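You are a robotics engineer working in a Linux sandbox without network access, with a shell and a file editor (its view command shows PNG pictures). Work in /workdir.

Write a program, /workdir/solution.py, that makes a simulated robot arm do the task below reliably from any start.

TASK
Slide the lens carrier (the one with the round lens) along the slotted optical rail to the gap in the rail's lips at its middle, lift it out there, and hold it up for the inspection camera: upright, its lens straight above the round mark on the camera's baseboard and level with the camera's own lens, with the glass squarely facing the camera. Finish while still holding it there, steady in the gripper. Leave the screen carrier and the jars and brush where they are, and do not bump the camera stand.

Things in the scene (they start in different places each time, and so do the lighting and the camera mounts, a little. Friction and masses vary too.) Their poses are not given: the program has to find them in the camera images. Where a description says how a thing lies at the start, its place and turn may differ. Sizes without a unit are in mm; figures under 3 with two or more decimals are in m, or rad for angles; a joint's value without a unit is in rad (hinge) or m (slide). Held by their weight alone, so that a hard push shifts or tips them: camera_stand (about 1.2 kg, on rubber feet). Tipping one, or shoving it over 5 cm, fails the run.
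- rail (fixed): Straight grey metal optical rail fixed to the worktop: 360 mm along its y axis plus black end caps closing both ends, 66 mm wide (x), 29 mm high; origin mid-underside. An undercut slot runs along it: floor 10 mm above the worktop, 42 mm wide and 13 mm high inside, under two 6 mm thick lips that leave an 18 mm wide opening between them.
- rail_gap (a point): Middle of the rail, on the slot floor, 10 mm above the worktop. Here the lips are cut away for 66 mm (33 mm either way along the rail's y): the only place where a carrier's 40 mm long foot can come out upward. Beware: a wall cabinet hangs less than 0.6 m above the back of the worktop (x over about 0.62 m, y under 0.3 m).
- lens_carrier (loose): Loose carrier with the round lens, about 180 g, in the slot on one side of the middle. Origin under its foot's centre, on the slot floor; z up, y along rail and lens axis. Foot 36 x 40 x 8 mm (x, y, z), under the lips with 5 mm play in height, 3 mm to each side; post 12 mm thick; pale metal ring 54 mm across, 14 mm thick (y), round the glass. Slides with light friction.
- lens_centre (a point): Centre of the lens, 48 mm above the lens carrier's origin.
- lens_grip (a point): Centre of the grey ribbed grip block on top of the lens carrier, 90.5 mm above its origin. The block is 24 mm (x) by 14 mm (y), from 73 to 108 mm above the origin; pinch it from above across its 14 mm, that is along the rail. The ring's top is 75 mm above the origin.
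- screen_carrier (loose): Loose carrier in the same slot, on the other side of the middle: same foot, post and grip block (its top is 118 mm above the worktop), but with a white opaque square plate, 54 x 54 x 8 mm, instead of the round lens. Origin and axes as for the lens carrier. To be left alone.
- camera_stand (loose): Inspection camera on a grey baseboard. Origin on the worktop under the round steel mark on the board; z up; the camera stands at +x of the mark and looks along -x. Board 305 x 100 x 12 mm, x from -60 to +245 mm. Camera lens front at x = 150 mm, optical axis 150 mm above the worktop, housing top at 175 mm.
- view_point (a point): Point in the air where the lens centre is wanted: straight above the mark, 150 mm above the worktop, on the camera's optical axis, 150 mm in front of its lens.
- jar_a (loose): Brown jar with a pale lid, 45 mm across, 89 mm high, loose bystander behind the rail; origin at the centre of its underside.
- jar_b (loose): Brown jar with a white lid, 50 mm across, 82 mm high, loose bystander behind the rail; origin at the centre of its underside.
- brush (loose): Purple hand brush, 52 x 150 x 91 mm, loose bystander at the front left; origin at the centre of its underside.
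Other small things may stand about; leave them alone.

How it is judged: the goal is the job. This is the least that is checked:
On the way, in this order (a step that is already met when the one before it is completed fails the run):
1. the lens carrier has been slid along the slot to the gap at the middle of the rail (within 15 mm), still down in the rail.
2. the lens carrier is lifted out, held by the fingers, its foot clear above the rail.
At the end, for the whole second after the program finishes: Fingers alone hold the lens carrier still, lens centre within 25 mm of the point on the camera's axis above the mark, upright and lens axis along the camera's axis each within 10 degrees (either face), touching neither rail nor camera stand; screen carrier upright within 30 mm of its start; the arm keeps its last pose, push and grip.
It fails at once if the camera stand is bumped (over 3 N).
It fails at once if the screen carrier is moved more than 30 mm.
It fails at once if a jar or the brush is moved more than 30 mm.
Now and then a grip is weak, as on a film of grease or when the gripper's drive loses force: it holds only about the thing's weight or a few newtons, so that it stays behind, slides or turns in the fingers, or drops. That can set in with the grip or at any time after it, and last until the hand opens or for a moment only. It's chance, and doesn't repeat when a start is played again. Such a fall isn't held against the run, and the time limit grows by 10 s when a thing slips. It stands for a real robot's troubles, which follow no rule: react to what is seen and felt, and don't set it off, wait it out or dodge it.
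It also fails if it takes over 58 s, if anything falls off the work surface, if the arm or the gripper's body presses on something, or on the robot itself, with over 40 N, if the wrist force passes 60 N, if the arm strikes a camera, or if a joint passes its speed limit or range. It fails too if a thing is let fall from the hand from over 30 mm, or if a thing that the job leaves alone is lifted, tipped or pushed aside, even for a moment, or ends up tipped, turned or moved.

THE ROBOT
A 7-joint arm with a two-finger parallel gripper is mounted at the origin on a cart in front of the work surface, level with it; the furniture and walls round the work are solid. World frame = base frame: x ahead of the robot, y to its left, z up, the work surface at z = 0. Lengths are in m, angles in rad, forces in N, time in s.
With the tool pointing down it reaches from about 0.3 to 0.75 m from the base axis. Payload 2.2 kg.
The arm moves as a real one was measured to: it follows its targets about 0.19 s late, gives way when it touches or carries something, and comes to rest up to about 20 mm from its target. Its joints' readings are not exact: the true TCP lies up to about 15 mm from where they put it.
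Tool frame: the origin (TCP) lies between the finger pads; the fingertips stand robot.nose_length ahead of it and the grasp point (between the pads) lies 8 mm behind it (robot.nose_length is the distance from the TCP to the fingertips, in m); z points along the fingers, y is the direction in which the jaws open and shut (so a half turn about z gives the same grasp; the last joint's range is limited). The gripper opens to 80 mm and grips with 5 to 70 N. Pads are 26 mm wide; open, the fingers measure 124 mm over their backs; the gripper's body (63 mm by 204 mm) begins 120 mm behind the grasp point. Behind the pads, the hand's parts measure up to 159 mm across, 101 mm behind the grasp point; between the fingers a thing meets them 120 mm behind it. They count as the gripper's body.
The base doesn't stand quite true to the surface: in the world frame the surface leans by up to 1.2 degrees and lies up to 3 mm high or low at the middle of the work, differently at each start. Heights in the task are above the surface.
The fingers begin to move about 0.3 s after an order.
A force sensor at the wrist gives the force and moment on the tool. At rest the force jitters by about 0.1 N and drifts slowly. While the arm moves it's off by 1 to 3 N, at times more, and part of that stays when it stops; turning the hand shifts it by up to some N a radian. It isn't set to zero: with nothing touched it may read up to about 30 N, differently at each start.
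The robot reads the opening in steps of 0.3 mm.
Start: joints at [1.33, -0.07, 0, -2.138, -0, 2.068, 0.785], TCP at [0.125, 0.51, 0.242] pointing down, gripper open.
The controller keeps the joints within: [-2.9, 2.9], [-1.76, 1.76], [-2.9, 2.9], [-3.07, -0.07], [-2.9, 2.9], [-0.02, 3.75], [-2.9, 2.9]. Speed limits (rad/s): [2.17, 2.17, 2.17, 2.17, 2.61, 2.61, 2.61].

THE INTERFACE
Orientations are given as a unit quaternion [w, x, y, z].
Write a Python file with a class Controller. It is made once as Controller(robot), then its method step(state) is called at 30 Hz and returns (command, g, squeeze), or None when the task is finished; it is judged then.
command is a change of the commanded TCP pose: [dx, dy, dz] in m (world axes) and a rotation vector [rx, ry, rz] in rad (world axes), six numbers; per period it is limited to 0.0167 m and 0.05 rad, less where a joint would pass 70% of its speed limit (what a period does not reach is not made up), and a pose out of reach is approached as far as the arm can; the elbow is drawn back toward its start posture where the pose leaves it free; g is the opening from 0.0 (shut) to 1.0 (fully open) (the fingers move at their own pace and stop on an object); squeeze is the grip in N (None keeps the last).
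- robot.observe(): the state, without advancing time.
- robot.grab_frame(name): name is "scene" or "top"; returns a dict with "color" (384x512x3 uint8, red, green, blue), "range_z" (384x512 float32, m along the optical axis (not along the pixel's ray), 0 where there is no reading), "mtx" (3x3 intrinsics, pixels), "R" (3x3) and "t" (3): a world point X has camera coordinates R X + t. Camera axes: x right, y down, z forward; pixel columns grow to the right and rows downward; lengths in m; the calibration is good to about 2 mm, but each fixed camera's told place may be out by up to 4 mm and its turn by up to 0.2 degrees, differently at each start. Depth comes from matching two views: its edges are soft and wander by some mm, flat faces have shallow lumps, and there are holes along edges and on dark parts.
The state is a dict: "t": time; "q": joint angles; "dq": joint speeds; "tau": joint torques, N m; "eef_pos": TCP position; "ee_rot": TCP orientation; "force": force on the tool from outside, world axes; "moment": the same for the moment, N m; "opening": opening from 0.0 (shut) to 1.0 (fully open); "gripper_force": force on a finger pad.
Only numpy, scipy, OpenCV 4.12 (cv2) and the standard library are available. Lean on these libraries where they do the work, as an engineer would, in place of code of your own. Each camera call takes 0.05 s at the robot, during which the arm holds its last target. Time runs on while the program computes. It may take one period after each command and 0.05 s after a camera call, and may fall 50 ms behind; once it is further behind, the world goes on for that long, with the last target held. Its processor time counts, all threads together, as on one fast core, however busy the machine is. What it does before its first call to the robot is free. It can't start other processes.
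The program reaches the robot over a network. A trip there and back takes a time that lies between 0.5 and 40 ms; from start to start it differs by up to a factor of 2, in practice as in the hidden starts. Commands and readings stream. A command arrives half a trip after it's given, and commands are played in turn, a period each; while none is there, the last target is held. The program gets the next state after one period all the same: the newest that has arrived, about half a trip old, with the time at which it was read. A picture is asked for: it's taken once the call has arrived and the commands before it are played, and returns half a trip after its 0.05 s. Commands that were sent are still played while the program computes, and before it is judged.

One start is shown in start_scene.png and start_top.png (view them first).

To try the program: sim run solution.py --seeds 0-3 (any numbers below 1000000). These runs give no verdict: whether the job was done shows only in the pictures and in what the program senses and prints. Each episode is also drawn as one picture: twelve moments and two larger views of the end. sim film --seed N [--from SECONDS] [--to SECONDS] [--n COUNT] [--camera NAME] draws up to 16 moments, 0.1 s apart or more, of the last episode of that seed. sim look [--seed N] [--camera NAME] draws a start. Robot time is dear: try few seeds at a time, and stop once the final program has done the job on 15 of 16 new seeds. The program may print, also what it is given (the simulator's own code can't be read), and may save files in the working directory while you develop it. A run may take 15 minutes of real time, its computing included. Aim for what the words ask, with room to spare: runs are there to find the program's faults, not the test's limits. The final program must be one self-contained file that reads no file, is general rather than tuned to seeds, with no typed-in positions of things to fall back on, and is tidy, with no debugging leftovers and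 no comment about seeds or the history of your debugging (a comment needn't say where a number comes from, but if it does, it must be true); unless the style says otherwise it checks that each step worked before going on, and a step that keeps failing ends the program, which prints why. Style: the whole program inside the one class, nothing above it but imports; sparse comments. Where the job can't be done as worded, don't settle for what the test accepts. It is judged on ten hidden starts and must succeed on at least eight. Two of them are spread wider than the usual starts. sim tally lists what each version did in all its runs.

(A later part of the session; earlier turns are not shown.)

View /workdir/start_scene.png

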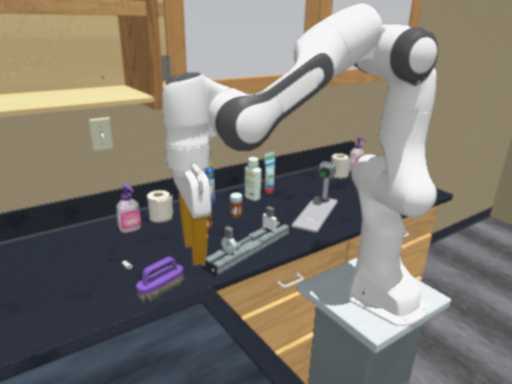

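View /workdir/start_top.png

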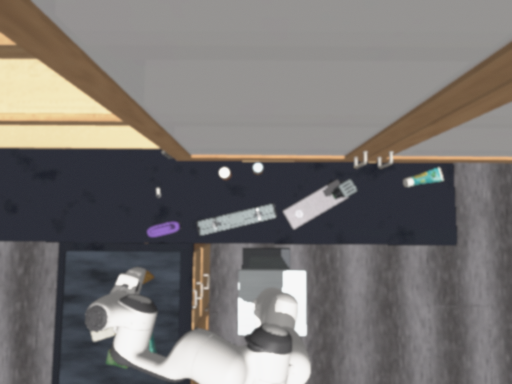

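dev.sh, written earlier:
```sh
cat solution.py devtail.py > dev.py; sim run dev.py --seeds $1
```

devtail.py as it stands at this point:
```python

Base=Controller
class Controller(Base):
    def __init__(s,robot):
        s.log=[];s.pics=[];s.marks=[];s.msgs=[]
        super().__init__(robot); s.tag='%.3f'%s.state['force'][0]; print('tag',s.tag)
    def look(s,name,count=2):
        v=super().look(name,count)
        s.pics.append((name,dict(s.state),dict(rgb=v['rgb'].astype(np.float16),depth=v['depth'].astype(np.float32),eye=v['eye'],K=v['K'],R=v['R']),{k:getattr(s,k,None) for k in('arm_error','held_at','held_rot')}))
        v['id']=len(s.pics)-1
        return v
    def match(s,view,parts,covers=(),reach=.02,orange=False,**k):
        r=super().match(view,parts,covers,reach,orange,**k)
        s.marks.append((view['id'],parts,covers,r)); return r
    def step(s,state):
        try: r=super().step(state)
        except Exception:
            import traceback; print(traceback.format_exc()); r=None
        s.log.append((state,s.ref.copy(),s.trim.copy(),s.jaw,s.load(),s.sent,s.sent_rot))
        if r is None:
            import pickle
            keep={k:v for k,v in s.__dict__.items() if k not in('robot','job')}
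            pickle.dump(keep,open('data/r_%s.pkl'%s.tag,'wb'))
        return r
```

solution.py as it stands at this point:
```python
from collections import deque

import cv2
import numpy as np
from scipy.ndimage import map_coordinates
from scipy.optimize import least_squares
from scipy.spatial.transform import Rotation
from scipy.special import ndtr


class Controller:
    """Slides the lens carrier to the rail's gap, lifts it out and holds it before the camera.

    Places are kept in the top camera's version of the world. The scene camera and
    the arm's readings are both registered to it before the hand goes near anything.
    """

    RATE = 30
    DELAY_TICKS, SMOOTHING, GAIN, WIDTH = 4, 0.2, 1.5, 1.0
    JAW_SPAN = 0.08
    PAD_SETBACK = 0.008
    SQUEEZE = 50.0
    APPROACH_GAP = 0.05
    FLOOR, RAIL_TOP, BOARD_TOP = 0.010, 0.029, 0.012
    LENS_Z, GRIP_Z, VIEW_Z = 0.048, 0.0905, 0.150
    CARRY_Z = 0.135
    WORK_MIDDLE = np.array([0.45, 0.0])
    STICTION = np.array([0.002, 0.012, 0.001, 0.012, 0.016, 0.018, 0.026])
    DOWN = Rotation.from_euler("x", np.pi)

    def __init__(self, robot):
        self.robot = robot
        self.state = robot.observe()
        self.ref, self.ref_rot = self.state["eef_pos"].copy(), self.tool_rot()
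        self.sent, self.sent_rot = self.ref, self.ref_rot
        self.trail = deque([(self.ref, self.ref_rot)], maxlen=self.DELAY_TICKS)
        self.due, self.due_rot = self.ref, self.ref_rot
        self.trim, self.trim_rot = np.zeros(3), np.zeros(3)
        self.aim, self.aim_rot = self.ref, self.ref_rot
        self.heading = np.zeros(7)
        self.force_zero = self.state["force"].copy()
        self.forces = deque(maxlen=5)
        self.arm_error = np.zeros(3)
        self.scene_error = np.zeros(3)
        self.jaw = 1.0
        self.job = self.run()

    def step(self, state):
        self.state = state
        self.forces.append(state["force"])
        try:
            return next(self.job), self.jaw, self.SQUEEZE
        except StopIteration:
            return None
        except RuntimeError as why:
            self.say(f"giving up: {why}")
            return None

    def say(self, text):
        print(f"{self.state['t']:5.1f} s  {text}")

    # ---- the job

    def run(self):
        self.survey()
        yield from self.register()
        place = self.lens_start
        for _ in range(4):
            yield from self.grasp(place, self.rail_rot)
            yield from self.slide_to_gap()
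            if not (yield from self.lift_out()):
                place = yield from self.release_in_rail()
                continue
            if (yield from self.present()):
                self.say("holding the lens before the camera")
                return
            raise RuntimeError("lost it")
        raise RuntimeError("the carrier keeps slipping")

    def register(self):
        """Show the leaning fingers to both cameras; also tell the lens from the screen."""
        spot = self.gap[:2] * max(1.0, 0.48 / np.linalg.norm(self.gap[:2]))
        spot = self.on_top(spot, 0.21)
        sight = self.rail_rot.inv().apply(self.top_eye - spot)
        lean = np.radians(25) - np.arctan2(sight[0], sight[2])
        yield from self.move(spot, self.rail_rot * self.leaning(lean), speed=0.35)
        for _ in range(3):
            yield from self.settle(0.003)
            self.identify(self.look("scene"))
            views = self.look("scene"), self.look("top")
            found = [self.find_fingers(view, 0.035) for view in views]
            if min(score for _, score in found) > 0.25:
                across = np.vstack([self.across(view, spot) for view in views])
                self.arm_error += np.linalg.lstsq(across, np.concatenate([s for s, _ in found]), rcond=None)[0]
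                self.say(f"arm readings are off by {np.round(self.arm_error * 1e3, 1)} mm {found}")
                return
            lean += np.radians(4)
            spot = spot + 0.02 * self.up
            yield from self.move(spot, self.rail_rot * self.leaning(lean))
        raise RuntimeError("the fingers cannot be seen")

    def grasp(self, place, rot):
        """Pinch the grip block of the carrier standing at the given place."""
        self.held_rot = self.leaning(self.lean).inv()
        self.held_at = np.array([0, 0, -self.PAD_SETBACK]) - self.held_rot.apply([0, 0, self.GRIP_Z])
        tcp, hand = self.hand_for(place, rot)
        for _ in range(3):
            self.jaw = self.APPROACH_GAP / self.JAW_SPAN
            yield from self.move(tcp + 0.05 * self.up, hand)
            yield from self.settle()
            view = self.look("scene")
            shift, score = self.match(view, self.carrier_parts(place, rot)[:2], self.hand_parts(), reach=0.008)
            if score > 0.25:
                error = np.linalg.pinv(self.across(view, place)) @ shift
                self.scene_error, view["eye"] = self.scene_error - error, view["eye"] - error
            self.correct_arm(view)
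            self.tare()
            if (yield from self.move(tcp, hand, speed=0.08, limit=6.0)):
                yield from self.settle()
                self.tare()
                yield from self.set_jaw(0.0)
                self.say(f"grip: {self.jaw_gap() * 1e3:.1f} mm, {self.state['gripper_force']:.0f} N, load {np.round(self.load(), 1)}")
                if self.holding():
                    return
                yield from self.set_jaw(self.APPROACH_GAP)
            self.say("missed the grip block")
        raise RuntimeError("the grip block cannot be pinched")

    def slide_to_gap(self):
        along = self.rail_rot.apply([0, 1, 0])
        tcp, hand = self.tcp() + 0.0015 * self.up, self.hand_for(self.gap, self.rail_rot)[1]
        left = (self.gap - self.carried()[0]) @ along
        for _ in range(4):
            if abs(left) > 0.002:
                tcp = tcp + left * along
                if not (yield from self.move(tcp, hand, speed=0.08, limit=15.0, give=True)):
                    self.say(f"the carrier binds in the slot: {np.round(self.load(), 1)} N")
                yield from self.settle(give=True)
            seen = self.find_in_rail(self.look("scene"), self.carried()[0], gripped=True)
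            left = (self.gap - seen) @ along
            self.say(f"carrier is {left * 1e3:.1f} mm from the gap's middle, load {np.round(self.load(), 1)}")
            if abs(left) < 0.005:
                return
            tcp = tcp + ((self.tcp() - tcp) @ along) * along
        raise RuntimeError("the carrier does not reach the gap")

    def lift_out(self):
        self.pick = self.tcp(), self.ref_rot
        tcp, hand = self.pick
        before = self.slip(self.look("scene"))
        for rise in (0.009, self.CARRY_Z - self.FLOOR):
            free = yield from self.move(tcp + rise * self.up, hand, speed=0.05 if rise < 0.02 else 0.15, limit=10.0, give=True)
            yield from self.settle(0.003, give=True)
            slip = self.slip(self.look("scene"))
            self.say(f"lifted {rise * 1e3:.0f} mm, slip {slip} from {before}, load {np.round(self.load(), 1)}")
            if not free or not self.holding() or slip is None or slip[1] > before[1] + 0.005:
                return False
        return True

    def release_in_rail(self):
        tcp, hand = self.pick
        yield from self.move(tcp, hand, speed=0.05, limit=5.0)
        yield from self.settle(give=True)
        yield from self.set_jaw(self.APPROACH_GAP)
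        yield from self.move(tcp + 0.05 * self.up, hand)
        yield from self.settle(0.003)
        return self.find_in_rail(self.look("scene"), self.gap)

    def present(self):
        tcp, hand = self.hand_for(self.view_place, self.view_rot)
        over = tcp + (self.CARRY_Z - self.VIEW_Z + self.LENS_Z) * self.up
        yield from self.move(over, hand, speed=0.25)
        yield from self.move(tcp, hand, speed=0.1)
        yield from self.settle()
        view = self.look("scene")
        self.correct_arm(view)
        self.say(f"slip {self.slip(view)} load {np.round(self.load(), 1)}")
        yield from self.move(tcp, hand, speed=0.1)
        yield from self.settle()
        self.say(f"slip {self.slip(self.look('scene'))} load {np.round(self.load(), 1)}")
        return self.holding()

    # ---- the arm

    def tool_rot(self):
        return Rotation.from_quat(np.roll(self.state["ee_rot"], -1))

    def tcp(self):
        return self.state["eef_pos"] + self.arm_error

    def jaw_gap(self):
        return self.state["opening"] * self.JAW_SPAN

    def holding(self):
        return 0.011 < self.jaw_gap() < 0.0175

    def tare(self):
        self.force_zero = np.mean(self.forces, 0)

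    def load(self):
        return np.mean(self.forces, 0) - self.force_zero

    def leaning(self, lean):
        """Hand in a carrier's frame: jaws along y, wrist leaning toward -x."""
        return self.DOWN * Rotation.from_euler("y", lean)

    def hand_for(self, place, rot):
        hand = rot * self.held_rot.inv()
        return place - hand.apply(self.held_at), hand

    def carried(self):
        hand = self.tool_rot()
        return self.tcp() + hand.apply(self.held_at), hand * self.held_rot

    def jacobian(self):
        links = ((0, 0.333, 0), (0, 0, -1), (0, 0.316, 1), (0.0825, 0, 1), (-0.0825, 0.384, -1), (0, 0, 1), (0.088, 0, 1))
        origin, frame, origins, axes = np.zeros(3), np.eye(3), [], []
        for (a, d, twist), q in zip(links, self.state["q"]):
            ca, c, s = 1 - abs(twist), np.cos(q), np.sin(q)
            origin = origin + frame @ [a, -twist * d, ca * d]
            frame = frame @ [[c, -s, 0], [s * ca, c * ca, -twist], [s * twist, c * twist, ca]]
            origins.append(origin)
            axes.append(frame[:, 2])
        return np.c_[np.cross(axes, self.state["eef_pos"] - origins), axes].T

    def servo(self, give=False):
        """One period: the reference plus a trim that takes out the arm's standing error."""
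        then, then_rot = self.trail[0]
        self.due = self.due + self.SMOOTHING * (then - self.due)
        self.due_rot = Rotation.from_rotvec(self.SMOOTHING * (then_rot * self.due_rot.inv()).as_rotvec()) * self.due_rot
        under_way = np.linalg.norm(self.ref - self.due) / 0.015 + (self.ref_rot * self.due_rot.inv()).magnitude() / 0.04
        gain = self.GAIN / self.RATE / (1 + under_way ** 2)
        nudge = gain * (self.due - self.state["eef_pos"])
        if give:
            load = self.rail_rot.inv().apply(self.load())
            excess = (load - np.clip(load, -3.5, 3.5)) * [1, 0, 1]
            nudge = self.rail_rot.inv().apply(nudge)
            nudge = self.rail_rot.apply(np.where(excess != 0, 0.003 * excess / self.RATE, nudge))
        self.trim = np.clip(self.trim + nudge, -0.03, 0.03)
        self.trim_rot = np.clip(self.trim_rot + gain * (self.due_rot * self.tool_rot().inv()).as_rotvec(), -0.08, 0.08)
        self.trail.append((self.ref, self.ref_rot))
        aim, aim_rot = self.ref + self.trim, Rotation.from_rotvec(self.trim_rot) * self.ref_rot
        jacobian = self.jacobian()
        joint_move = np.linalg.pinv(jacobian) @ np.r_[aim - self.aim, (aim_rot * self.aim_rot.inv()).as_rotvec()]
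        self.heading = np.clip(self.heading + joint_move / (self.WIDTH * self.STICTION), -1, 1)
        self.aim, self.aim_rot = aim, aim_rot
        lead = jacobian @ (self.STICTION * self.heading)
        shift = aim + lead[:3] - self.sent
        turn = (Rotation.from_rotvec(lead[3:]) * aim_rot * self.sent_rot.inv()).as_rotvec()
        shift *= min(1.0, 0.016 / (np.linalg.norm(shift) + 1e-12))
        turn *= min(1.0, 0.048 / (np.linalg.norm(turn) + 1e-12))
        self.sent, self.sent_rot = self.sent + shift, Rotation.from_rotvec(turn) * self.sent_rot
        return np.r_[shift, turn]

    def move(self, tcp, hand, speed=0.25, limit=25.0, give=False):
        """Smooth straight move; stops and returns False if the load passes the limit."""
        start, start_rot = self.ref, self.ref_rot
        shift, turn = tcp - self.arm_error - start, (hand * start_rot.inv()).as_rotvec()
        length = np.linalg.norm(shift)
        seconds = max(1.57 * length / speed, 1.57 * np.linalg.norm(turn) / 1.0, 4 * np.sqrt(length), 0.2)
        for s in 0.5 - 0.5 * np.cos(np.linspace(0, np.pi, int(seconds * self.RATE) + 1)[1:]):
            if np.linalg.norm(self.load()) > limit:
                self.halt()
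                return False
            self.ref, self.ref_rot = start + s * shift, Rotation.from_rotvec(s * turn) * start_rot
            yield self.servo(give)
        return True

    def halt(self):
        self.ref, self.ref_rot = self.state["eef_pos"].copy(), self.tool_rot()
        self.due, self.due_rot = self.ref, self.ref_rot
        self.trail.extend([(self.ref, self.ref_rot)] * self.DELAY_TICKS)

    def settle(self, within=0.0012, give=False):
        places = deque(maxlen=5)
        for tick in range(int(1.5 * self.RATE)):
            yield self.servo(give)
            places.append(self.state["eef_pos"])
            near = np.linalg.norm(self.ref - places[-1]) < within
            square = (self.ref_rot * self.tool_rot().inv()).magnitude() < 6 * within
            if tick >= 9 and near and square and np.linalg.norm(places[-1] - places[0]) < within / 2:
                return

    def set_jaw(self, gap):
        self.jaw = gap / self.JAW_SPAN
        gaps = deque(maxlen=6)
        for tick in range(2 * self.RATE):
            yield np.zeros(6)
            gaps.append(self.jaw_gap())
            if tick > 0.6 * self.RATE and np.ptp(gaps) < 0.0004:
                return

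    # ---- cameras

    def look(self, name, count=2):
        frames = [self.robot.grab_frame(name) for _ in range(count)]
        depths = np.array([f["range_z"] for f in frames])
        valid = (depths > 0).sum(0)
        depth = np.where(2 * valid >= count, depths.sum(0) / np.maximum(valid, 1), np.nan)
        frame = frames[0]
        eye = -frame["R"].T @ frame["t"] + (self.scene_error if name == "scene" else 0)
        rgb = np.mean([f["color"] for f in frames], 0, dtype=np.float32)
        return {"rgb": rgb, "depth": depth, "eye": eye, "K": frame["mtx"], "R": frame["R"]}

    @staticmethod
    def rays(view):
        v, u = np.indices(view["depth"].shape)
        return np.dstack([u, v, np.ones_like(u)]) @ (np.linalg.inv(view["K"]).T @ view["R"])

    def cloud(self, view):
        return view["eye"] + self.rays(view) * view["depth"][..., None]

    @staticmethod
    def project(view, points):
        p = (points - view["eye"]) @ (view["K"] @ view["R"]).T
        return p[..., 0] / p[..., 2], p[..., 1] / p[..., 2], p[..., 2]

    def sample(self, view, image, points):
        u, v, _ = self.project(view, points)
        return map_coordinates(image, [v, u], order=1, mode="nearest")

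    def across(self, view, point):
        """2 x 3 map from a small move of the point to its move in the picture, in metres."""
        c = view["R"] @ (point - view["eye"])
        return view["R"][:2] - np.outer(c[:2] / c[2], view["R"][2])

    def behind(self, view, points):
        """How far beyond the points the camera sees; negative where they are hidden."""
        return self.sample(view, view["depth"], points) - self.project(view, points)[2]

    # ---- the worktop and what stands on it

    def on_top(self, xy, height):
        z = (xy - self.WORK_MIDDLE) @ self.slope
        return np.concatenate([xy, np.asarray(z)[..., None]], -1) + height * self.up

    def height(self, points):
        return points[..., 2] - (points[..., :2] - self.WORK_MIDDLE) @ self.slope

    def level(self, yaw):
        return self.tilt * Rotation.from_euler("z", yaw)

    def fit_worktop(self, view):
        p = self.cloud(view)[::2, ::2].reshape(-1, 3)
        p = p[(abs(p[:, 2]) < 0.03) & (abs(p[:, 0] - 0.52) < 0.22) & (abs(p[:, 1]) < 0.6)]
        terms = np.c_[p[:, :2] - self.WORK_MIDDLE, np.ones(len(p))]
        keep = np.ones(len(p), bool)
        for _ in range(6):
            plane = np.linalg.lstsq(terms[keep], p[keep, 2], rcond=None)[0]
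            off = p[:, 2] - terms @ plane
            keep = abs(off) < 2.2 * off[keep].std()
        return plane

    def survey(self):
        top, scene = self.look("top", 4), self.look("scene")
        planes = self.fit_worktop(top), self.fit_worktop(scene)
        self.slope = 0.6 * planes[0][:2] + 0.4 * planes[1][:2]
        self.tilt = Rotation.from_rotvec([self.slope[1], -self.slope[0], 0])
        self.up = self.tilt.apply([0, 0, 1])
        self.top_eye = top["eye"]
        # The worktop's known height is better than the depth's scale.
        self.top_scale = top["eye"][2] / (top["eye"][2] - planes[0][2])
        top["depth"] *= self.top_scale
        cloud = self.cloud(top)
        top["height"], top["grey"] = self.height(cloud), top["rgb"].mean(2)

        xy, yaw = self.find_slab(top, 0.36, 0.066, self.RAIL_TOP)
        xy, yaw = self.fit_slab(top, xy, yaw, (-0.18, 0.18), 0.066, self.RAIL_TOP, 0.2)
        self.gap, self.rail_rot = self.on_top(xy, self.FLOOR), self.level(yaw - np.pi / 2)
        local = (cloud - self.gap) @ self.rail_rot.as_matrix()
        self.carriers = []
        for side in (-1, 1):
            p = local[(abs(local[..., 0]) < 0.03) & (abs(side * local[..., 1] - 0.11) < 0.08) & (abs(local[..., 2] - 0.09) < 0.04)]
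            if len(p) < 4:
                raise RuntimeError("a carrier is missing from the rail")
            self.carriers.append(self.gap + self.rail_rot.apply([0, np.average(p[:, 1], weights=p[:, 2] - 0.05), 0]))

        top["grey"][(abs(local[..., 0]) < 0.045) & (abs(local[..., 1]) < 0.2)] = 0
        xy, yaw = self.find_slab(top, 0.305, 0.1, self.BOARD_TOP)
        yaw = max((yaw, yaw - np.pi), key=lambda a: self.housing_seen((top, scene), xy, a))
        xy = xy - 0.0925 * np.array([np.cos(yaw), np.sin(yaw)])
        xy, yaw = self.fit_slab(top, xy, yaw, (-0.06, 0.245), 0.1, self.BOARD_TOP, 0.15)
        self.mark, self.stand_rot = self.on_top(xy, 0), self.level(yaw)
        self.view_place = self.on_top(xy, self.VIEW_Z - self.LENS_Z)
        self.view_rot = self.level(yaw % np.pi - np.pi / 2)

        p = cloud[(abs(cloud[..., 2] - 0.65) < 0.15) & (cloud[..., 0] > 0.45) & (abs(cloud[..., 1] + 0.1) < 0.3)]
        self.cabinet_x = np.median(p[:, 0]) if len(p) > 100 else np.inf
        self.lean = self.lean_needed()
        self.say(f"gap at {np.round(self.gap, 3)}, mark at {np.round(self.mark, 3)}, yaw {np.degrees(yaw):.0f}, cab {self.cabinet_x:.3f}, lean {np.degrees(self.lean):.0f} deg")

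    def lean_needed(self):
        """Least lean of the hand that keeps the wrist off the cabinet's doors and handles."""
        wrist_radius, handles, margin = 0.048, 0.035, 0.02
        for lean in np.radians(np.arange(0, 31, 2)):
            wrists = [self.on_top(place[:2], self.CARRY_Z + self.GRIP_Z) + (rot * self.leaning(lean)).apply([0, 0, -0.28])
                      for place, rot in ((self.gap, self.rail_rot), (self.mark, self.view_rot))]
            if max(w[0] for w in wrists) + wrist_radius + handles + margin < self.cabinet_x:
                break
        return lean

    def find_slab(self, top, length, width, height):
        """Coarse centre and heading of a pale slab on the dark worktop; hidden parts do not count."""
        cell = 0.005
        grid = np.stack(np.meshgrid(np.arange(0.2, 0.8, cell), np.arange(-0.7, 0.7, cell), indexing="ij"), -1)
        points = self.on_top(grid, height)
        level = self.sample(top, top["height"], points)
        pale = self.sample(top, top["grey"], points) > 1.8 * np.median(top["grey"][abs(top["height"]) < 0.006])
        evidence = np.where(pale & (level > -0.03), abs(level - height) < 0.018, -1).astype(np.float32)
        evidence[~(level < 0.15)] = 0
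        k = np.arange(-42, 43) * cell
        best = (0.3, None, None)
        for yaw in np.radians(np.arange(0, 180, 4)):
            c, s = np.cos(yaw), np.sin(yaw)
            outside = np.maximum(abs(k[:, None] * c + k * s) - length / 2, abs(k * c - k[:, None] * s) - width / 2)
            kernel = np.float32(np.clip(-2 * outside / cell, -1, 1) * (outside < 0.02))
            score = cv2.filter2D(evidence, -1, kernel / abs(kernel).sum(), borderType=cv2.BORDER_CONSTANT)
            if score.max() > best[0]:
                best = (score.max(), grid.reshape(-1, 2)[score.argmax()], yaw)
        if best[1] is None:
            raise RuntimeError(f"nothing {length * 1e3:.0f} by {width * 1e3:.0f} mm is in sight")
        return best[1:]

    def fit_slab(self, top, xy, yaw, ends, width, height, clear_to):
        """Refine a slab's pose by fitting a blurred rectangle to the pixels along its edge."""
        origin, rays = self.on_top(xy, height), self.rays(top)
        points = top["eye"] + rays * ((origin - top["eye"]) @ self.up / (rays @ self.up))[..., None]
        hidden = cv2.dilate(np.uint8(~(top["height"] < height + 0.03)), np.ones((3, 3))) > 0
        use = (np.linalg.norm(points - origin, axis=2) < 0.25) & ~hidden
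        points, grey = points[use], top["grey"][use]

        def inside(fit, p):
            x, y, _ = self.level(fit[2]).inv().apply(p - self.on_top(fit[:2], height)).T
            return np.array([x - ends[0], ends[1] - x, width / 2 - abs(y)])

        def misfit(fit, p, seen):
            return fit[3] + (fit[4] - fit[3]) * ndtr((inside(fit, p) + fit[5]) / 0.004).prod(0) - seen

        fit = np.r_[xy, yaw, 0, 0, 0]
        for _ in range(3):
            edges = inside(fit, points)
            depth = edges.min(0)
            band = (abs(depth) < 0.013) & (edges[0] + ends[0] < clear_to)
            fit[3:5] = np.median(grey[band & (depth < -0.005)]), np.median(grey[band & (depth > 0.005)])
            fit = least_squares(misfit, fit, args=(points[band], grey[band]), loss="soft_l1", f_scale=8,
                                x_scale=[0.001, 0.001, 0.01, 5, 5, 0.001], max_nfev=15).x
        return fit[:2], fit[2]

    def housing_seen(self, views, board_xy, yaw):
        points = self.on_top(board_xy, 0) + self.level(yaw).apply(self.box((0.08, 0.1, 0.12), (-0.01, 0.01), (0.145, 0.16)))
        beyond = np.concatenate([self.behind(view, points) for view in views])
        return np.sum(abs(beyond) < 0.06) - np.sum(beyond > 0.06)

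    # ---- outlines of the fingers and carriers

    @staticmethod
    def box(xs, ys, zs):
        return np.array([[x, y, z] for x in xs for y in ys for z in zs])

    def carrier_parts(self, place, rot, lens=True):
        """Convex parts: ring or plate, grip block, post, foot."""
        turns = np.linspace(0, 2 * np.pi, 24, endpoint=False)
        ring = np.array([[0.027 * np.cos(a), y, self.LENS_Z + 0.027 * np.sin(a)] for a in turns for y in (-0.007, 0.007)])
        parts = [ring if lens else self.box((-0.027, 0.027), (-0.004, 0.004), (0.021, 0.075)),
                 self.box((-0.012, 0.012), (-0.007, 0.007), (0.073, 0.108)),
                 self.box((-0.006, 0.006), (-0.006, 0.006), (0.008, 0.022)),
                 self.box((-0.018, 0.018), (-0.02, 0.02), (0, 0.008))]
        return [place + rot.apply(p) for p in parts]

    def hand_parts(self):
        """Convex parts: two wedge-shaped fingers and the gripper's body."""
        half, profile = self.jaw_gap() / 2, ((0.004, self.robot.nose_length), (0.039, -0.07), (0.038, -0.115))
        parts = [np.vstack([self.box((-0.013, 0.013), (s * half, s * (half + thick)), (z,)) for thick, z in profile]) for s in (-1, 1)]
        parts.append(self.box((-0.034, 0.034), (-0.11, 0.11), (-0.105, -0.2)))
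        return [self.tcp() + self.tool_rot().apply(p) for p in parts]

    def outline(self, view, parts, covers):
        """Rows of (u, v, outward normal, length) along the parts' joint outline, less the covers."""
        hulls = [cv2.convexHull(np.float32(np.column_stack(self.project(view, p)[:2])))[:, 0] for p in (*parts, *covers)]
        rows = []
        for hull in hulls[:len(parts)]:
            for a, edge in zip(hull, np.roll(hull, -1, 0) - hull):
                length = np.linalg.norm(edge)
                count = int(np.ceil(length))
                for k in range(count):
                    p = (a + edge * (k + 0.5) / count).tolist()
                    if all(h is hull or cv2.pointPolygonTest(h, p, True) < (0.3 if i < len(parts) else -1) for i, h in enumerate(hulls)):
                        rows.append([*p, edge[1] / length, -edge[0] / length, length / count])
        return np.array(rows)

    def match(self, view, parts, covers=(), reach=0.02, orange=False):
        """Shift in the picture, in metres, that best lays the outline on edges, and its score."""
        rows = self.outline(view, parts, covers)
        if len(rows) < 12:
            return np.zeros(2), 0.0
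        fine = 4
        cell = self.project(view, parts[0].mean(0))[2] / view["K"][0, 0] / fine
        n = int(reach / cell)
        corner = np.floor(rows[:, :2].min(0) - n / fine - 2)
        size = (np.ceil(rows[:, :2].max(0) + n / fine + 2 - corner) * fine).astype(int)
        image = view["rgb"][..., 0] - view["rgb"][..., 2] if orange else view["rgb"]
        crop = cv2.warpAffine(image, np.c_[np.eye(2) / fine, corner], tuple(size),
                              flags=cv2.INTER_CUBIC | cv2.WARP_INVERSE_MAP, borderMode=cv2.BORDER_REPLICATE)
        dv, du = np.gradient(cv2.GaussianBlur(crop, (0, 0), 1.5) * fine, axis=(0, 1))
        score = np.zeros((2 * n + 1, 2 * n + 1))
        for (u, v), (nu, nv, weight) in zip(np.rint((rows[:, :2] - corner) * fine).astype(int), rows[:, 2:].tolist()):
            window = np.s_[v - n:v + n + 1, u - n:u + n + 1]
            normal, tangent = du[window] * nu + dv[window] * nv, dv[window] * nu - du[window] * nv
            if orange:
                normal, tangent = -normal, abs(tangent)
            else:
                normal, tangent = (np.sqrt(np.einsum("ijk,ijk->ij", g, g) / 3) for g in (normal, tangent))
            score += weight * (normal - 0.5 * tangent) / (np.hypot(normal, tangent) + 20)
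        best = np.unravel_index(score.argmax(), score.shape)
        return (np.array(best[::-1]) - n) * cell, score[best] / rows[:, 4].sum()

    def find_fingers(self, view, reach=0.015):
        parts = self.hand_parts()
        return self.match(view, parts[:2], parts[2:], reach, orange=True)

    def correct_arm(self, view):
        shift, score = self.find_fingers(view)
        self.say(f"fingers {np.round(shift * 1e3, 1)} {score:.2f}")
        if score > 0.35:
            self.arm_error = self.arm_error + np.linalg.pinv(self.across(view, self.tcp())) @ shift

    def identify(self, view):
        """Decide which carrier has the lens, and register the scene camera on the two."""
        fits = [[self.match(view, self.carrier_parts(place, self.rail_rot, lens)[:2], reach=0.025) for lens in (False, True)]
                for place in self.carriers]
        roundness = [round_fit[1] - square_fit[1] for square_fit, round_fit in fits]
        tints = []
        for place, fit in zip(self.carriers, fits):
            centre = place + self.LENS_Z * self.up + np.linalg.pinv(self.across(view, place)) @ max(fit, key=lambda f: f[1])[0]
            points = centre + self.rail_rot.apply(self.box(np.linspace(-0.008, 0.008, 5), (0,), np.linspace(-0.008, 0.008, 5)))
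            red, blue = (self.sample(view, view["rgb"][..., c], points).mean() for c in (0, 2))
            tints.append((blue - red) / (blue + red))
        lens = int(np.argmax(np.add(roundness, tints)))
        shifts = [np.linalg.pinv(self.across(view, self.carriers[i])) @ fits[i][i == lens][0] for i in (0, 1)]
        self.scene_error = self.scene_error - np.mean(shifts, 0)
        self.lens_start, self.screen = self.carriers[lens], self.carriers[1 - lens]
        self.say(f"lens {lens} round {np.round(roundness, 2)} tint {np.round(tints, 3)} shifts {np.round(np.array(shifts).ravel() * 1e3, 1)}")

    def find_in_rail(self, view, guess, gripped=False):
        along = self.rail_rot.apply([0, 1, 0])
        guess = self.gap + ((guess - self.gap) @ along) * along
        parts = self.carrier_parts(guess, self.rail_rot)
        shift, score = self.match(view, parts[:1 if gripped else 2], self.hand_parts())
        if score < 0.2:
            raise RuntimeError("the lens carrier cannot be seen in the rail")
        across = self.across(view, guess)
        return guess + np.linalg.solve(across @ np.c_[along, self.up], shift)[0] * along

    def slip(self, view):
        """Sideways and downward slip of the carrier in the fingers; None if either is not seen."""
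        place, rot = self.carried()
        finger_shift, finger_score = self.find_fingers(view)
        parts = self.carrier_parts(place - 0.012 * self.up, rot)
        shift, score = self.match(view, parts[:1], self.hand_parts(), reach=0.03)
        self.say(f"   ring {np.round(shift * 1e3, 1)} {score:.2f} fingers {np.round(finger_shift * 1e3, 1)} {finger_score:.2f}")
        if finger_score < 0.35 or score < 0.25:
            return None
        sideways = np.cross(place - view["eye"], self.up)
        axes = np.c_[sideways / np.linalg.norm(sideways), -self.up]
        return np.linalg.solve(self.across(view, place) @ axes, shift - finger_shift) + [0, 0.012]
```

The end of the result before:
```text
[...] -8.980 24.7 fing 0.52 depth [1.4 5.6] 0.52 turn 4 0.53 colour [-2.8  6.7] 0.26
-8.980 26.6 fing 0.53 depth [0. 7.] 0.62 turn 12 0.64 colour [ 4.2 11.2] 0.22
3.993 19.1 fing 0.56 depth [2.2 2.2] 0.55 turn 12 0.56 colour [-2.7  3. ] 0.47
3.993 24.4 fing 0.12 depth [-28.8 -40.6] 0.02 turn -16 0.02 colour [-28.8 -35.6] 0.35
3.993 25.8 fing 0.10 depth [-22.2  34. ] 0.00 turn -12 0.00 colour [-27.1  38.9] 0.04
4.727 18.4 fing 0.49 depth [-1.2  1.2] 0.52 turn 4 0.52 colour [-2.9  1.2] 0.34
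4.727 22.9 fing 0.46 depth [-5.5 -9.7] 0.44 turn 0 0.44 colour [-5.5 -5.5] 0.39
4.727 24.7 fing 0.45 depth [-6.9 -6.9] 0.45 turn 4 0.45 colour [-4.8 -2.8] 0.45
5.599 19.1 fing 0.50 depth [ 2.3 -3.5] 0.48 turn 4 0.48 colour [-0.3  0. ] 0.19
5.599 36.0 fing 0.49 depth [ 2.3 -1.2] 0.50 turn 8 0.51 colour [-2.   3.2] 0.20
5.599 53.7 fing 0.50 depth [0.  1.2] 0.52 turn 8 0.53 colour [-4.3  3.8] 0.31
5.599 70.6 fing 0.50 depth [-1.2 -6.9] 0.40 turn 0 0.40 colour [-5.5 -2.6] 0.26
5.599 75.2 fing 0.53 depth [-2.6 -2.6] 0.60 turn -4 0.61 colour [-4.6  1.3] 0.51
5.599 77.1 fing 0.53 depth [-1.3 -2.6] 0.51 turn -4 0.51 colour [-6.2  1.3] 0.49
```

```bash
cd /workdir; python3 - <<'E'
s=open('solution.py').read()
def rep(a,b):
    global s
    assert s.count(a)==1,a
    s=s.replace(a,b)
def between(a,b,new):
    global s
    i=s.index(a);j=s.index(b,i) if b else len(s)
    s=s[:i]+new+s[j:]
rep('    DELAY_TICKS, SMOOTHING, GAIN, WIDTH = 4, 0.2, 1.5, 1.0\n','')
rep('self.DELAY_TICKS)\n        self.due','5)\n        self.due')
rep('[(self.ref, self.ref_rot)] * self.DELAY_TICKS','[(self.ref, self.ref_rot)] * self.trail.maxlen')
s=s.replace('self.SMOOTHING','0.2').replace('self.GAIN','1.5').replace('self.WIDTH','0.5')
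rep('CARRY_Z = 0.135','CARRY_Z = 0.142')
rep('''        self.sent, self.sent_rot = self.ref, self.ref_rot
''','''        self.home = self.ref, self.ref_rot
        self.sent, self.sent_rot = self.ref, self.ref_rot
''')
between('    def run(self):','    # ---- the arm','''    def run(self):
        self.survey()
        yield from self.register()
        self.lean = self.choose_lean()
        place, rot = self.lens_start, self.rail_rot
        for _ in range(4):
            yield from self.grasp(place, rot)
            if self.in_slot(place):
                yield from self.slide_to_gap()
                if not (yield from self.ease_up()):
                    place, rot = yield from self.let_go()
                    continue
            if (yield from self.lift()) and (yield from self.present()):
                self.say("holding the lens before the camera")
                return
            if self.holding():
                yield from self.set_down()
            place, rot = yield from (self.let_go() if self.holding() else self.find_dropped())
        raise RuntimeError("the carrier keeps slipping")

    def register(self):
        """Show the leaning fingers to both cameras; also tell the lens from the screen."""
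        spot = self.on_top(self.gap[:2] * max(1.0, 0.48 / np.linalg.norm(self.gap[:2])), 0.21)
        sight = self.rail_rot.inv().apply(self.top_eye - spot)
        lean = np.radians(25) - np.arctan2(sight[0], sight[2])
        for _ in range(3):
            yield from self.move(spot, self.rail_rot * self.leaning(lean), speed=0.35)
            yield from self.settle(0.003)
            if self.identify(self.look("scene")):
                views = self.look("scene"), self.look("top")
                shifts, scores = zip(*(self.find_fingers(view, 0.035) for view in views))
                if min(scores) > 0.3:
                    across = np.vstack([self.across(view, spot) for view in views])
                    self.shift_arm(np.linalg.lstsq(across, np.concatenate(shifts), rcond=None)[0])
                    return
            spot, lean = spot + 0.02 * self.up, lean + np.radians(4)
        raise RuntimeError("the carriers and fingers cannot be made out")

    def grasp(self, place, rot):
        """Pinch the grip block of the carrier standing at about the given place."""
        self.held_rot = self.leaning(self.lean).inv()
        self.held_at = np.array([0, 0, -self.PAD_SETBACK]) - self.held_rot.apply([0, 0, self.GRIP_Z])
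        self.slipped = np.zeros(3)
        self.jaw = self.APPROACH_GAP / self.JAW_SPAN
        for _ in range(3):
            tcp, hand = self.hand_for(place, rot)
            yield from self.move(tcp + 0.055 * self.up, hand)
            yield from self.settle()
            view = self.look("scene")
            self.correct_arm(view)
            shift, score = self.match(view, self.carrier_parts(place, rot)[:2], self.hand_parts(), reach=0.012)
            if score > 0.28 and self.in_sight(view, place + self.LENS_Z * self.up):
                tcp = tcp + self.unproject(view, place, shift)
            self.tare()
            if (yield from self.move(tcp, hand, speed=0.08, limit=5.0)):
                yield from self.settle()
                self.tare()
                yield from self.set_jaw(0.0)
                if self.holding():
                    return
                yield from self.set_jaw(self.APPROACH_GAP)
            self.say("missed the grip block")
        raise RuntimeError("the grip block cannot be pinched")

    def slide_to_gap(self):
        along = self.rail_rot.apply([0, 1, 0])
        tcp, hand = self.tcp() + 0.0015 * self.up, self.hand_for(self.gap, self.rail_rot)[1]
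        left = (self.gap - self.carried()[0]) @ along
        for _ in range(4):
            if abs(left) > 0.003:
                tcp = tcp + ((self.tcp() - tcp) @ along + left) * along
                if not (yield from self.move(tcp, hand, speed=0.08, limit=15.0, give=True)):
                    self.say("the carrier binds in the slot")
                yield from self.settle(give=True)
            view, (place, rot) = self.look("scene"), self.carried()
            shift, score = self.match(view, self.carrier_parts(place, rot)[:1], self.hand_parts(), reach=0.012)
            if score > 0.25:
                # The arm's reading and the picture are about equally good along the rail.
                place = place + 0.5 * np.linalg.solve(self.across(view, place) @ np.c_[along, self.up], shift)[0] * along
            left = (self.gap - place) @ along
            if abs(left) < 0.006:
                self.say(f"slid to {abs(left) * 1e3:.0f} mm from the gap's middle")
                return
        raise RuntimeError("the carrier does not reach the gap")

    def ease_up(self):
        """Raise the carrier a little, its foot still between the slot's walls; back down if it stays."""
        tcp, hand = self.tcp(), self.ref_rot
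        before = self.ring_drop(self.look("scene"))
        free = yield from self.move(tcp + 0.01 * self.up, hand, limit=8.0, give=True)
        yield from self.settle(0.004, give=True)
        behind = self.ring_drop(self.look("scene")) - before
        if free and self.firm() and behind < 0.005:
            return True
        self.say(f"the carrier does not follow the hand ({behind * 1e3:.0f} mm behind)")
        yield from self.move(tcp - 0.001 * self.up, hand, give=True)
        yield from self.settle(give=True)
        return False

    def lift(self):
        tcp = self.tcp() + (self.CARRY_Z - self.height(self.carried()[0])) * self.up
        if not (yield from self.move(tcp, self.ref_rot, limit=12.0, give=True, carrying=True)):
            return False
        yield from self.settle(0.01)
        return self.check_grip()

    def present(self):
        tcp, hand = self.hand_for(self.view_place, self.view_rot)
        over = tcp + (self.CARRY_Z - self.VIEW_Z + self.LENS_Z) * self.up
        if not (yield from self.move(over, hand, carrying=True)):
            return False
        for _ in range(4):
            if not (yield from self.move(*self.hand_for(self.view_place, self.view_rot), carrying=True)):
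                return False
            yield from self.settle()
            if not self.check_grip():
                return False
            place, rot = self.carried()
            off, askew = np.linalg.norm(place - self.view_place), np.degrees((rot * self.view_rot.inv()).magnitude())
            self.say(f"lens is {off * 1e3:.0f} mm and {askew:.1f} degrees from its mark")
            if off < 0.007 and askew < 2:
                break
        if off > 0.015 or askew > 5:
            raise RuntimeError("the arm does not settle at the view point")
        for _ in range(6):
            yield np.zeros(6)
        return self.firm()

    def check_grip(self):
        """Feel the grip and, where the scene camera has a view, see how the carrier hangs."""
        if not self.firm():
            self.say("the grip has gone weak or empty")
            return False
        for _ in range(2):
            view = self.look("scene", 3)
            place, rot = self.carried()
            if not (self.in_sight(view, place + self.LENS_Z * self.up) and self.correct_arm(view)):
                self.say("the hand is hidden from the camera; going by feel")
                return True
            slip = self.find_slip(view)
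            if slip is not None:
                self.slipped = slip
                side, _, rise = self.held_rot.inv().apply(slip)
                self.say(f"slip {np.round(self.held_rot.inv().apply(slip) * 1e3, 1)}")
                if abs(side) < 0.01 and rise > -0.015:
                    return True
        self.say("the carrier has slipped in the fingers")
        return False

    # ---- recovering from a slip

    def set_down(self):
        """Stand the carrier on the nearest clear patch of worktop."""
        place, rot = self.carried()
        if self.in_slot(place):
            return
        merit = 10 * np.minimum(self.room, 0.06) - np.linalg.norm(self.grid - place[:2], axis=2)
        spot = self.on_top(self.grid.reshape(-1, 2)[merit.argmax()], 0)
        for goal in (self.on_top(place[:2], self.CARRY_Z), spot + self.CARRY_Z * self.up, spot + 0.02 * self.up):
            yield from self.move(*self.hand_for(goal, self.level(self.yaw_of(rot))))
            if not self.holding():
                return
        yield from self.settle(0.004)
        self.tare()
        yield from self.move(*self.hand_for(spot - 0.012 * self.up, self.level(self.yaw_of(rot))), speed=0.025, limit=3.0)
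        yield from self.settle(0.004)

    def let_go(self):
        """Open the fingers round the standing carrier and tell where it stands."""
        place, rot = self.carried()
        yield from self.set_jaw(self.APPROACH_GAP)
        return self.standing(place[:2], self.yaw_of(rot))

    def find_dropped(self):
        """Clear the top camera's view and look for what was not there before."""
        self.say("the carrier has dropped")
        yaw = self.yaw_of(self.carried()[1])
        yield from self.set_jaw(self.APPROACH_GAP)
        yield from self.move(self.on_top(self.tcp()[:2], 0.23), self.ref_rot)
        yield from self.move(*self.home, speed=0.4)
        yield from self.settle(0.01)
        top = self.look("top", 4)
        top["depth"] *= self.top_scale
        cloud = self.cloud(top)
        heights = self.height(cloud)
        new = (heights - self.first_top["height"] > 0.035) & (abs(heights - 0.1) < 0.04) & (cloud[..., 0] > 0.3)
        _, labels, stats, _ = cv2.connectedComponentsWithStats(np.uint8(new))
        if stats[1:, cv2.CC_STAT_AREA].max(initial=0) < 8:
            raise RuntimeError("the dropped carrier is not standing anywhere in sight")
        blob = labels == 1 + stats[1:, cv2.CC_STAT_AREA].argmax()
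        return self.standing(np.average(cloud[blob][:, :2], 0, heights[blob] - 0.055), yaw)

    def standing(self, xy, yaw):
        """Pose of an upright carrier at xy: in the gap, or on the rail, the board or the worktop."""
        x, y, _ = self.rail_rot.inv().apply(self.on_top(xy, 0) - self.gap)
        if abs(x) < 0.008 and abs(y) < 0.02:
            return self.gap + self.rail_rot.apply([0, y, 0]), self.rail_rot
        on_rail = abs(x) < 0.033 and abs(y) < 0.19
        x, y, _ = self.stand_rot.inv().apply(self.on_top(xy, 0) - self.mark)
        on_board = -0.06 < x < 0.245 and abs(y) < 0.05
        return self.on_top(xy, self.RAIL_TOP if on_rail else self.BOARD_TOP if on_board else 0), self.level(yaw)

    def in_slot(self, place):
        x, y, z = self.rail_rot.inv().apply(place - self.gap)
        return abs(x) < 0.012 and abs(y) < 0.18 and z < 0.015

''')
rep('''        return self.state["eef_pos"] + self.arm_error
''','''        return self.state["eef_pos"] + self.bearing(self.state["eef_pos"]).apply(self.arm_error)

    @staticmethod
    def bearing(point):
        """The error in the arm's readings turns with the arm about its base."""
        return Rotation.from_euler("z", np.arctan2(point[1], point[0]))

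    def shift_arm(self, error):
        self.arm_error = self.arm_error + self.bearing(self.state["eef_pos"]).inv().apply(error)
''')
rep('''        return 0.011 < self.jaw_gap() < 0.0175
''','''        return 0.009 < self.jaw_gap() < 0.0175

    def firm(self):
        return self.holding() and self.state["gripper_force"] > 0.3 * self.SQUEEZE
''')
rep('place - hand.apply(self.held_at), hand','place - hand.apply(self.held_at + self.slipped), hand')
rep('self.tcp() + hand.apply(self.held_at), hand','self.tcp() + hand.apply(self.held_at + self.slipped), hand')
rep('''limit=25.0, give=False):
        """Smooth straight move; stops and returns False if the load passes the limit."""''','''limit=25.0, give=False, carrying=False):
        """Smooth straight move; stops and returns False on too much load or a lost carrier."""''')
rep('tcp - self.arm_error - start,','tcp - self.bearing(tcp).apply(self.arm_error) - start,')
rep('''> limit:
                self.halt()''','''> limit or (carrying and not self.holding()):
                self.halt()''')
rep('within=0.0012','within=0.002')
rep('''    def behind(self''','''    def unproject(self, view, point, shift):
        return np.linalg.pinv(self.across(view, point)) @ shift

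    def in_sight(self, view, point):
        return not np.any(self.behind(view, point + self.box(*[(-0.015, 0.015)] * 3)) < -0.15)

    def behind(self''')
rep('''    def fit_worktop''','''    @staticmethod
    def yaw_of(rot):
        x, y, _ = rot.apply([1, 0, 0])
        return np.arctan2(y, x)

    def fit_worktop''')
rep('''top["rgb"].mean(2)
''','''top["rgb"].mean(2)
        self.first_top = top
        self.grid = np.stack(np.meshgrid(np.arange(0.2, 0.8, self.CELL), np.arange(-0.7, 0.7, self.CELL), indexing="ij"), -1)
        self.room = self.clear_room(top)
''')
rep('    WORK_MIDDLE =','    CELL = 0.005\n    WORK_MIDDLE =')
between('        self.lean = self.lean_needed()','    def find_slab','''        self.say(f"gap at {np.round(self.gap[:2], 3)}, mark at {np.round(self.mark[:2], 3)}, camera heading {np.degrees(yaw):.0f} degrees")

    def clear_room(self, top):
        """For each grid cell within easy reach, the distance to anything but bare worktop."""
        points = self.on_top(self.grid, 0)
        level, grey = self.sample(top, top["height"], points), self.sample(top, top["grey"], points)
        bare = (abs(level) < 0.015) & (grey < self.pale(top))
        bare = cv2.medianBlur(np.uint8(bare), 3)
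        room = np.minimum(distance_transform_edt(bare), distance_transform_edt(~(level > 0.13)) - 10) * self.CELL
        return room * (abs(np.linalg.norm(self.grid, axis=2) - 0.52) < 0.1) * (self.grid[..., 1] < 0.4)

    @staticmethod
    def pale(top):
        return 1.8 * np.median(top["grey"][abs(top["height"]) < 0.006])

    def choose_lean(self):
        """Lean the hand back until the wrist clears the cabinet, as far as the elbow can fold."""
        wrist_radius, handles, margin = 0.048, 0.035, 0.02
        stations = (self.lens_start, self.rail_rot), (self.gap, self.rail_rot), (self.view_place, self.view_rot)
        chosen = 0.0
        for lean in np.radians(np.arange(0, 31, 2)):
            axes = np.array([(rot * self.leaning(lean)).apply([0, 0, 1]) for _, rot in stations])
            wrists = np.array([place for place, _ in stations]) + self.GRIP_Z * self.up - 0.293 * axes
            arms = wrists - [0, 0, 0.333]
            along = (arms * axes).sum(1)
            if np.hypot(along, np.linalg.norm(np.cross(arms, axes), axis=1) - 0.088).min() < 0.235:
                break
            chosen = lean
            if wrists[1:, 0].max() + wrist_radius + handles + margin < self.cabinet_x:
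                break
        self.say(f"leaning the hand by {np.degrees(chosen):.0f} degrees")
        return chosen

''')
rep('''        cell = 0.005
        grid = np.stack(np.meshgrid(np.arange(0.2, 0.8, cell), np.arange(-0.7, 0.7, cell), indexing="ij"), -1)
        points = self.on_top(grid, height)''','''        points = self.on_top(self.grid, height)''')
rep('''points) > 1.8 * np.median(top["grey"][abs(top["height"]) < 0.006])''','points) > self.pale(top)')
rep('np.arange(-42, 43) * cell','np.arange(-42, 43) * self.CELL')
rep('outside / cell','outside / self.CELL')
rep('(score.max(), grid.','(score.max(), self.grid.')
rep('import map_coordinates','import distance_transform_edt, map_coordinates')
between('    def correct_arm',None,'''    def correct_arm(self, view):
        shift, score = self.find_fingers(view)
        self.say(f"fingers {np.round(shift * 1e3, 1)} {score:.2f}")
        if score > 0.33:
            self.shift_arm(self.unproject(view, self.tcp(), shift))
        return score > 0.33

    def identify(self, view):
        """Tell the round, bluish lens from the square screen, and register the scene camera on the two."""
        fits, likeness = [], []
        patch = self.rail_rot.apply(self.box(np.linspace(-0.008, 0.008, 5), (0,), np.linspace(-0.008, 0.008, 5)))
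        for place in self.carriers:
            square, ring = (self.match(view, self.carrier_parts(place, self.rail_rot, lens)[:2], reach=0.025) for lens in (False, True))
            centre = place + self.LENS_Z * self.up + self.unproject(view, place, max(square, ring, key=lambda fit: fit[1])[0])
            red, blue = (self.sample(view, view["rgb"][..., c], centre + patch).mean() for c in (0, 2))
            fits.append((square, ring))
            likeness.append(ring[1] - square[1] + (blue - red) / (blue + red))
        lens = int(np.argmax(likeness))
        shifts = [self.unproject(view, self.carriers[i], fits[i][i == lens][0]) for i in (0, 1)]
        self.say(f"lens {lens} {np.round(likeness, 2)} {np.linalg.norm(shifts[0] - shifts[1]):.4f}")
        if np.ptp(likeness) < 0.06 or np.linalg.norm(shifts[0] - shifts[1]) > 0.014:
            return False
        self.scene_error = self.scene_error - np.mean(shifts, 0)
        self.lens_start = self.carriers[lens]
        return True

    def ring_drop(self, view):
        """How far the ring sits below its proper place under the fingertips."""
        place, rot = self.carried()
        ring = self.carrier_parts(place - 0.006 * self.up, rot)[:1]
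        shift = self.match(view, ring, self.hand_parts(), reach=0.012)[0] - self.find_fingers(view)[0]
        return 0.006 + shift[1] / -(self.across(view, place) @ self.up)[1]

    def find_slip(self, view):
        """Offset of the lifted carrier from its proper place, in the tool's frame; None if it is not there."""
        hand = self.tool_rot()
        place, rot = self.tcp() + hand.apply(self.held_at), hand * self.held_rot
        ring, _, post, foot = self.carrier_parts(place, rot)
        shift, score = self.match_depth(view, (ring, post, foot), self.hand_parts(), reach=0.04)
        if score < 0.2:
            return None
        touch_up, score = self.match(view, [ring + self.unproject(view, place, shift)], self.hand_parts(), reach=0.006)
        if score > 0.35:
            shift = shift + touch_up
        axes = rot.as_matrix()[:, ::2]
        across = self.across(view, place) @ axes
        return hand.inv().apply(axes @ np.linalg.solve(across.T @ across + np.diag([0.1, 0]), across.T @ shift))

    def match_depth(self, view, parts, covers, reach):
        """Like match, but lays the filled shape on pixels at its own distance, whatever is behind it."""
        u, v, distance = self.project(view, parts[0].mean(0))
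        cell = distance / view["K"][0, 0]
        n, half = int(reach / cell), 28

        def filled(shapes, radius):
            mask = np.zeros((2 * radius + 1,) * 2, np.uint8)
            for shape in shapes:
                pixels = np.column_stack(self.project(view, shape)[:2]) - [int(u), int(v)] + radius
                cv2.fillConvexPoly(mask, cv2.convexHull(np.int32(16 * pixels)), 255, cv2.LINE_AA, 4)
            return np.float32(mask) / 255

        beyond = view["depth"] - distance
        evidence = np.float32(abs(beyond - 0.015) < 0.06) - np.float32(beyond > 0.12)
        evidence = cv2.getRectSubPix(evidence, (2 * (half + n) + 1,) * 2, (int(u), int(v))) * (1 - filled(covers, half + n))
        shape = filled(parts, half)
        score = cv2.resize(cv2.matchTemplate(evidence, shape / shape.sum(), cv2.TM_CCORR), None, fx=3, fy=3, interpolation=cv2.INTER_CUBIC)
        best = np.unravel_index(score.argmax(), score.shape)
        return ((np.array(best[::-1]) - 1) / 3 - n) * cell, score[best]
''')
open('solution.py','w').write(s)
s=open('devtail.py').read()
s=s.replace("'held_rot')","'held_rot','slipped')").replace("        if r is None:","        if r is None or (state['t']>56 and len(s.log)%100==0):")
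open('devtail.py','w').write(s)
E
sed -i 's/e=c.pics.*/e=c.bearing(ref).apply(c.arm_error)/' lg.py; mkdir -p old; mv data/r_* old/; sh dev.sh 11-18
```

```text
seed 11: ran (24.96 s, 1.23 s of it while the program computed)
  peaks (forces smoothed over 0.04 s; joint_speed as a share of its limit): {'wrist_N': 3.39, 'joint_speed': 0.3}
  printed:
    tag -13.239
      0.0 s  gap at [0.414 0.265], mark at [ 0.397 -0.352], camera heading -64 degrees
      5.5 s  lens 0 [ 0.18 -0.16] 0.0022
      5.5 s  leaning the hand by 0 degrees
      7.9 s  fingers [-3.3 -3.3] 0.58
     12.9 s  slid to 0 mm from the gap's middle
     16.5 s  fingers [0.8 1.6] 0.57
     16.5 s  slip [ 1.1 -0.  -2.8]
     23.0 s  the hand is hidden from the camera; going by feel
     23.0 s  lens is 2 mm and 0.3 degrees from its mark
     23.5 s  holding the lens before the camera
seed 12: ran (25.68 s, 1.06 s of it while the program computed)
  peaks (forces smoothed over 0.04 s; joint_speed as a share of its limit): {'wrist_N': 3.47, 'joint_speed': 0.26}
  printed:
    tag 6.709
      0.0 s  gap at [0.427 0.299], mark at [ 0.467 -0.125], camera heading -67 degrees
      5.5 s  lens 0 [ 0.16 -0.1 ] 0.0028
      5.5 s  leaning the hand by 0 degrees
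      8.2 s  fingers [-4.1 -3.3] 0.54
     15.4 s  slid to 2 mm from the gap's middle
     18.6 s  fingers [0.  0.8] 0.45
     18.6 s  slip [-2.  -0.  -4.8]
     23.9 s  fingers [1.8 1.8] 0.53
     23.9 s  slip [-0.9 -0.  -5.7]
     23.9 s  lens is 3 mm and 0.2 degrees from its mark
     24.3 s  holding the lens before the camera
seed 13: ran (26.48 s, 0.98 s of it while the program computed)
  peaks (forces smoothed over 0.04 s; joint_speed as a share of its limit): {'wrist_N': 2.77, 'joint_speed': 0.28}
  printed:
    tag -4.079
      0.0 s  gap at [0.466 0.156], mark at [ 0.431 -0.225], camera heading -43 degrees
      5.3 s  lens 1 [-0.07  0.18] 0.0022
      5.3 s  leaning the hand by 0 degrees
      8.6 s  fingers [-2.3 -0.8] 0.61
     14.6 s  slid to 2 mm from the gap's middle
     17.6 s  fingers [-1.6 -1.6] 0.54
     17.6 s  slip [-1.2 -0.  -2.2]
     22.6 s  fingers [0.9 2.8] 0.55
     22.6 s  slip [ 2.6 -0.  -6.9]
     22.6 s  lens is 9 mm and 0.1 degrees from its mark
     24.7 s  fingers [-0.9 -3.7] 0.56
     24.7 s  slip [ 2.3  0.  -7.2]
     24.7 s  lens is 3 mm and 0.2 degrees from its mark
     25.1 s  holding the lens before the camera
seed 14: ran (25.76 s, 1.09 s of it while the program computed)
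  peaks (forces smoothed over 0.04 s; joint_speed as a share of its limit): {'wrist_N': 3.12, 'joint_speed': 0.25}
  printed:
    tag 10.924
      0.0 s  gap at [0.499 0.207], mark at [ 0.432 -0.245], camera heading -55 degrees
      5.3 s  lens 1 [-0.1   0.18] 0.0053
      5.3 s  leaning the hand by 6 degrees
      8.5 s  fingers [-2.3  0. ] 0.53
     14.5 s  slid to 3 mm from the gap's middle
     18.6 s  fingers [ 1.6 -0.8] 0.47
     18.6 s  slip [ 3.1 -0.  -6.5]
     24.0 s  fingers [-0.9  0.9] 0.54
     24.0 s  slip [ 5.1  0.  -6.7]
     24.0 s  lens is 3 mm and 0.3 degrees from its mark
     24.4 s  holding the lens before the camera
seed 15: ran (34.58 s, 0.94 s of it while the program computed)
  peaks (forces smoothed over 0.04 s; joint_speed as a share of its limit): {'wrist_N': 8.89, 'joint_speed': 0.26}
  printed:
    tag -4.002
      0.0 s  gap at [0.43  0.112], mark at [ 0.421 -0.141], camera heading -63 degrees
      5.0 s  lens 1 [-0.13  0.19] 0.0029
      5.0 s  leaning the hand by 0 degrees
      8.5 s  fingers [0.8 1.5] 0.48
     14.2 s  slid to 2 mm from the gap's middle
     15.8 s  the carrier does not follow the hand (7 mm behind)
     21.3 s  fingers [-1.7 -0.8] 0.36
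     25.1 s  slid to 2 mm from the gap's middle
     28.2 s  fingers [ 2.5 -0.8] 0.55
     28.2 s  slip [ 1.9  0.  -3.9]
     32.8 s  fingers [0.  1.8] 0.61
     32.8 s  slip [ 1.7  0.  -4.8]
     32.8 s  lens is 2 mm and 0.3 degrees from its mark
     33.2 s  holding the lens before the camera
seed 16: ran (24.08 s, 1.07 s of it while the program computed)
  peaks (forces smoothed over 0.04 s; joint_speed as a share of its limit): {'wrist_N': 2.48, 'joint_speed': 0.36}
  printed:
    tag 9.633
      0.0 s  gap at [0.419 0.055], mark at [ 0.439 -0.254], camera heading -36 degrees
      4.8 s  lens 0 [ 0.11 -0.13] 0.0032
      4.8 s  leaning the hand by 0 degrees
      7.9 s  fingers [-0.9  1.8] 0.64
     14.6 s  slid to 0 mm from the gap's middle
     17.6 s  fingers [ 0.8 -0.8] 0.56
     17.6 s  slip [ 1.4  0.  -6.5]
     22.3 s  fingers [-2.8 -0.9] 0.55
     22.3 s  slip [-5.1  0.  -5.5]
     22.3 s  lens is 4 mm and 0.1 degrees from its mark
     22.8 s  holding the lens before the camera
seed 17: ran (23.73 s, 0.69 s of it while the program computed)
  peaks (forces smoothed over 0.04 s; joint_speed as a share of its limit): {'wrist_N': 2.67, 'joint_speed': 0.33}
  printed:
    tag 22.291
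      0.0 s  gap at [0.428 0.152], mark at [ 0.454 -0.19 ], camera heading -42 degrees
      5.5 s  lens 0 [ 0.13 -0.14] 0.0013
      5.5 s  leaning the hand by 0 degrees
      8.1 s  fingers [-2.6 -5.1] 0.64
     13.7 s  slid to 1 mm from the gap's middle
     17.0 s  fingers [-2.4 -0.8] 0.54
     17.0 s  slip [  0.4  -0.  -10.8]
     21.9 s  fingers [2.8 1.8] 0.65
     21.9 s  slip [-0.4 -0.  -7.9]
     21.9 s  lens is 4 mm and 0.2 degrees from its mark
     22.4 s  holding the lens before the camera
seed 18: ran (23.69 s, 0.78 s of it while the program computed)
  peaks (forces smoothed over 0.04 s; joint_speed as a share of its limit): {'wrist_N': 2.66, 'joint_speed': 0.38}
  printed:
    tag -9.451
      0.0 s  gap at [0.442 0.191], mark at [ 0.452 -0.211], camera heading -36 degrees
      5.4 s  lens 1 [-0.08  0.09] 0.0044
      5.4 s  leaning the hand by 0 degrees
      8.3 s  fingers [-3.1 -3.1] 0.54
     13.9 s  slid to 1 mm from the gap's middle
     16.9 s  fingers [0.8 0.8] 0.46
     16.9 s  slip [-2.3 -0.  -4.4]
     21.9 s  fingers [0.  1.9] 0.55
     21.9 s  slip [ 0.5  0.  -2.1]
     21.9 s  lens is 3 mm and 0.1 degrees from its mark
     22.4 s  holding the lens before the camera
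seed 11 drawn, picture: /workdir/pics/film_30_11.png
seed 12 drawn, picture: /workdir/pics/film_30_12.png
seed 13 drawn, picture: /workdir/pics/film_30_13.png
seed 14 drawn, picture: /workdir/pics/film_30_14.png
seed 15 drawn, picture: /workdir/pics/film_30_15.png
seed 16 drawn, picture: /workdir/pics/film_30_16.png
seed 17 drawn, picture: /workdir/pics/film_30_17.png
seed 18 drawn, picture: /workdir/pics/film_30_18.png
8 run
```

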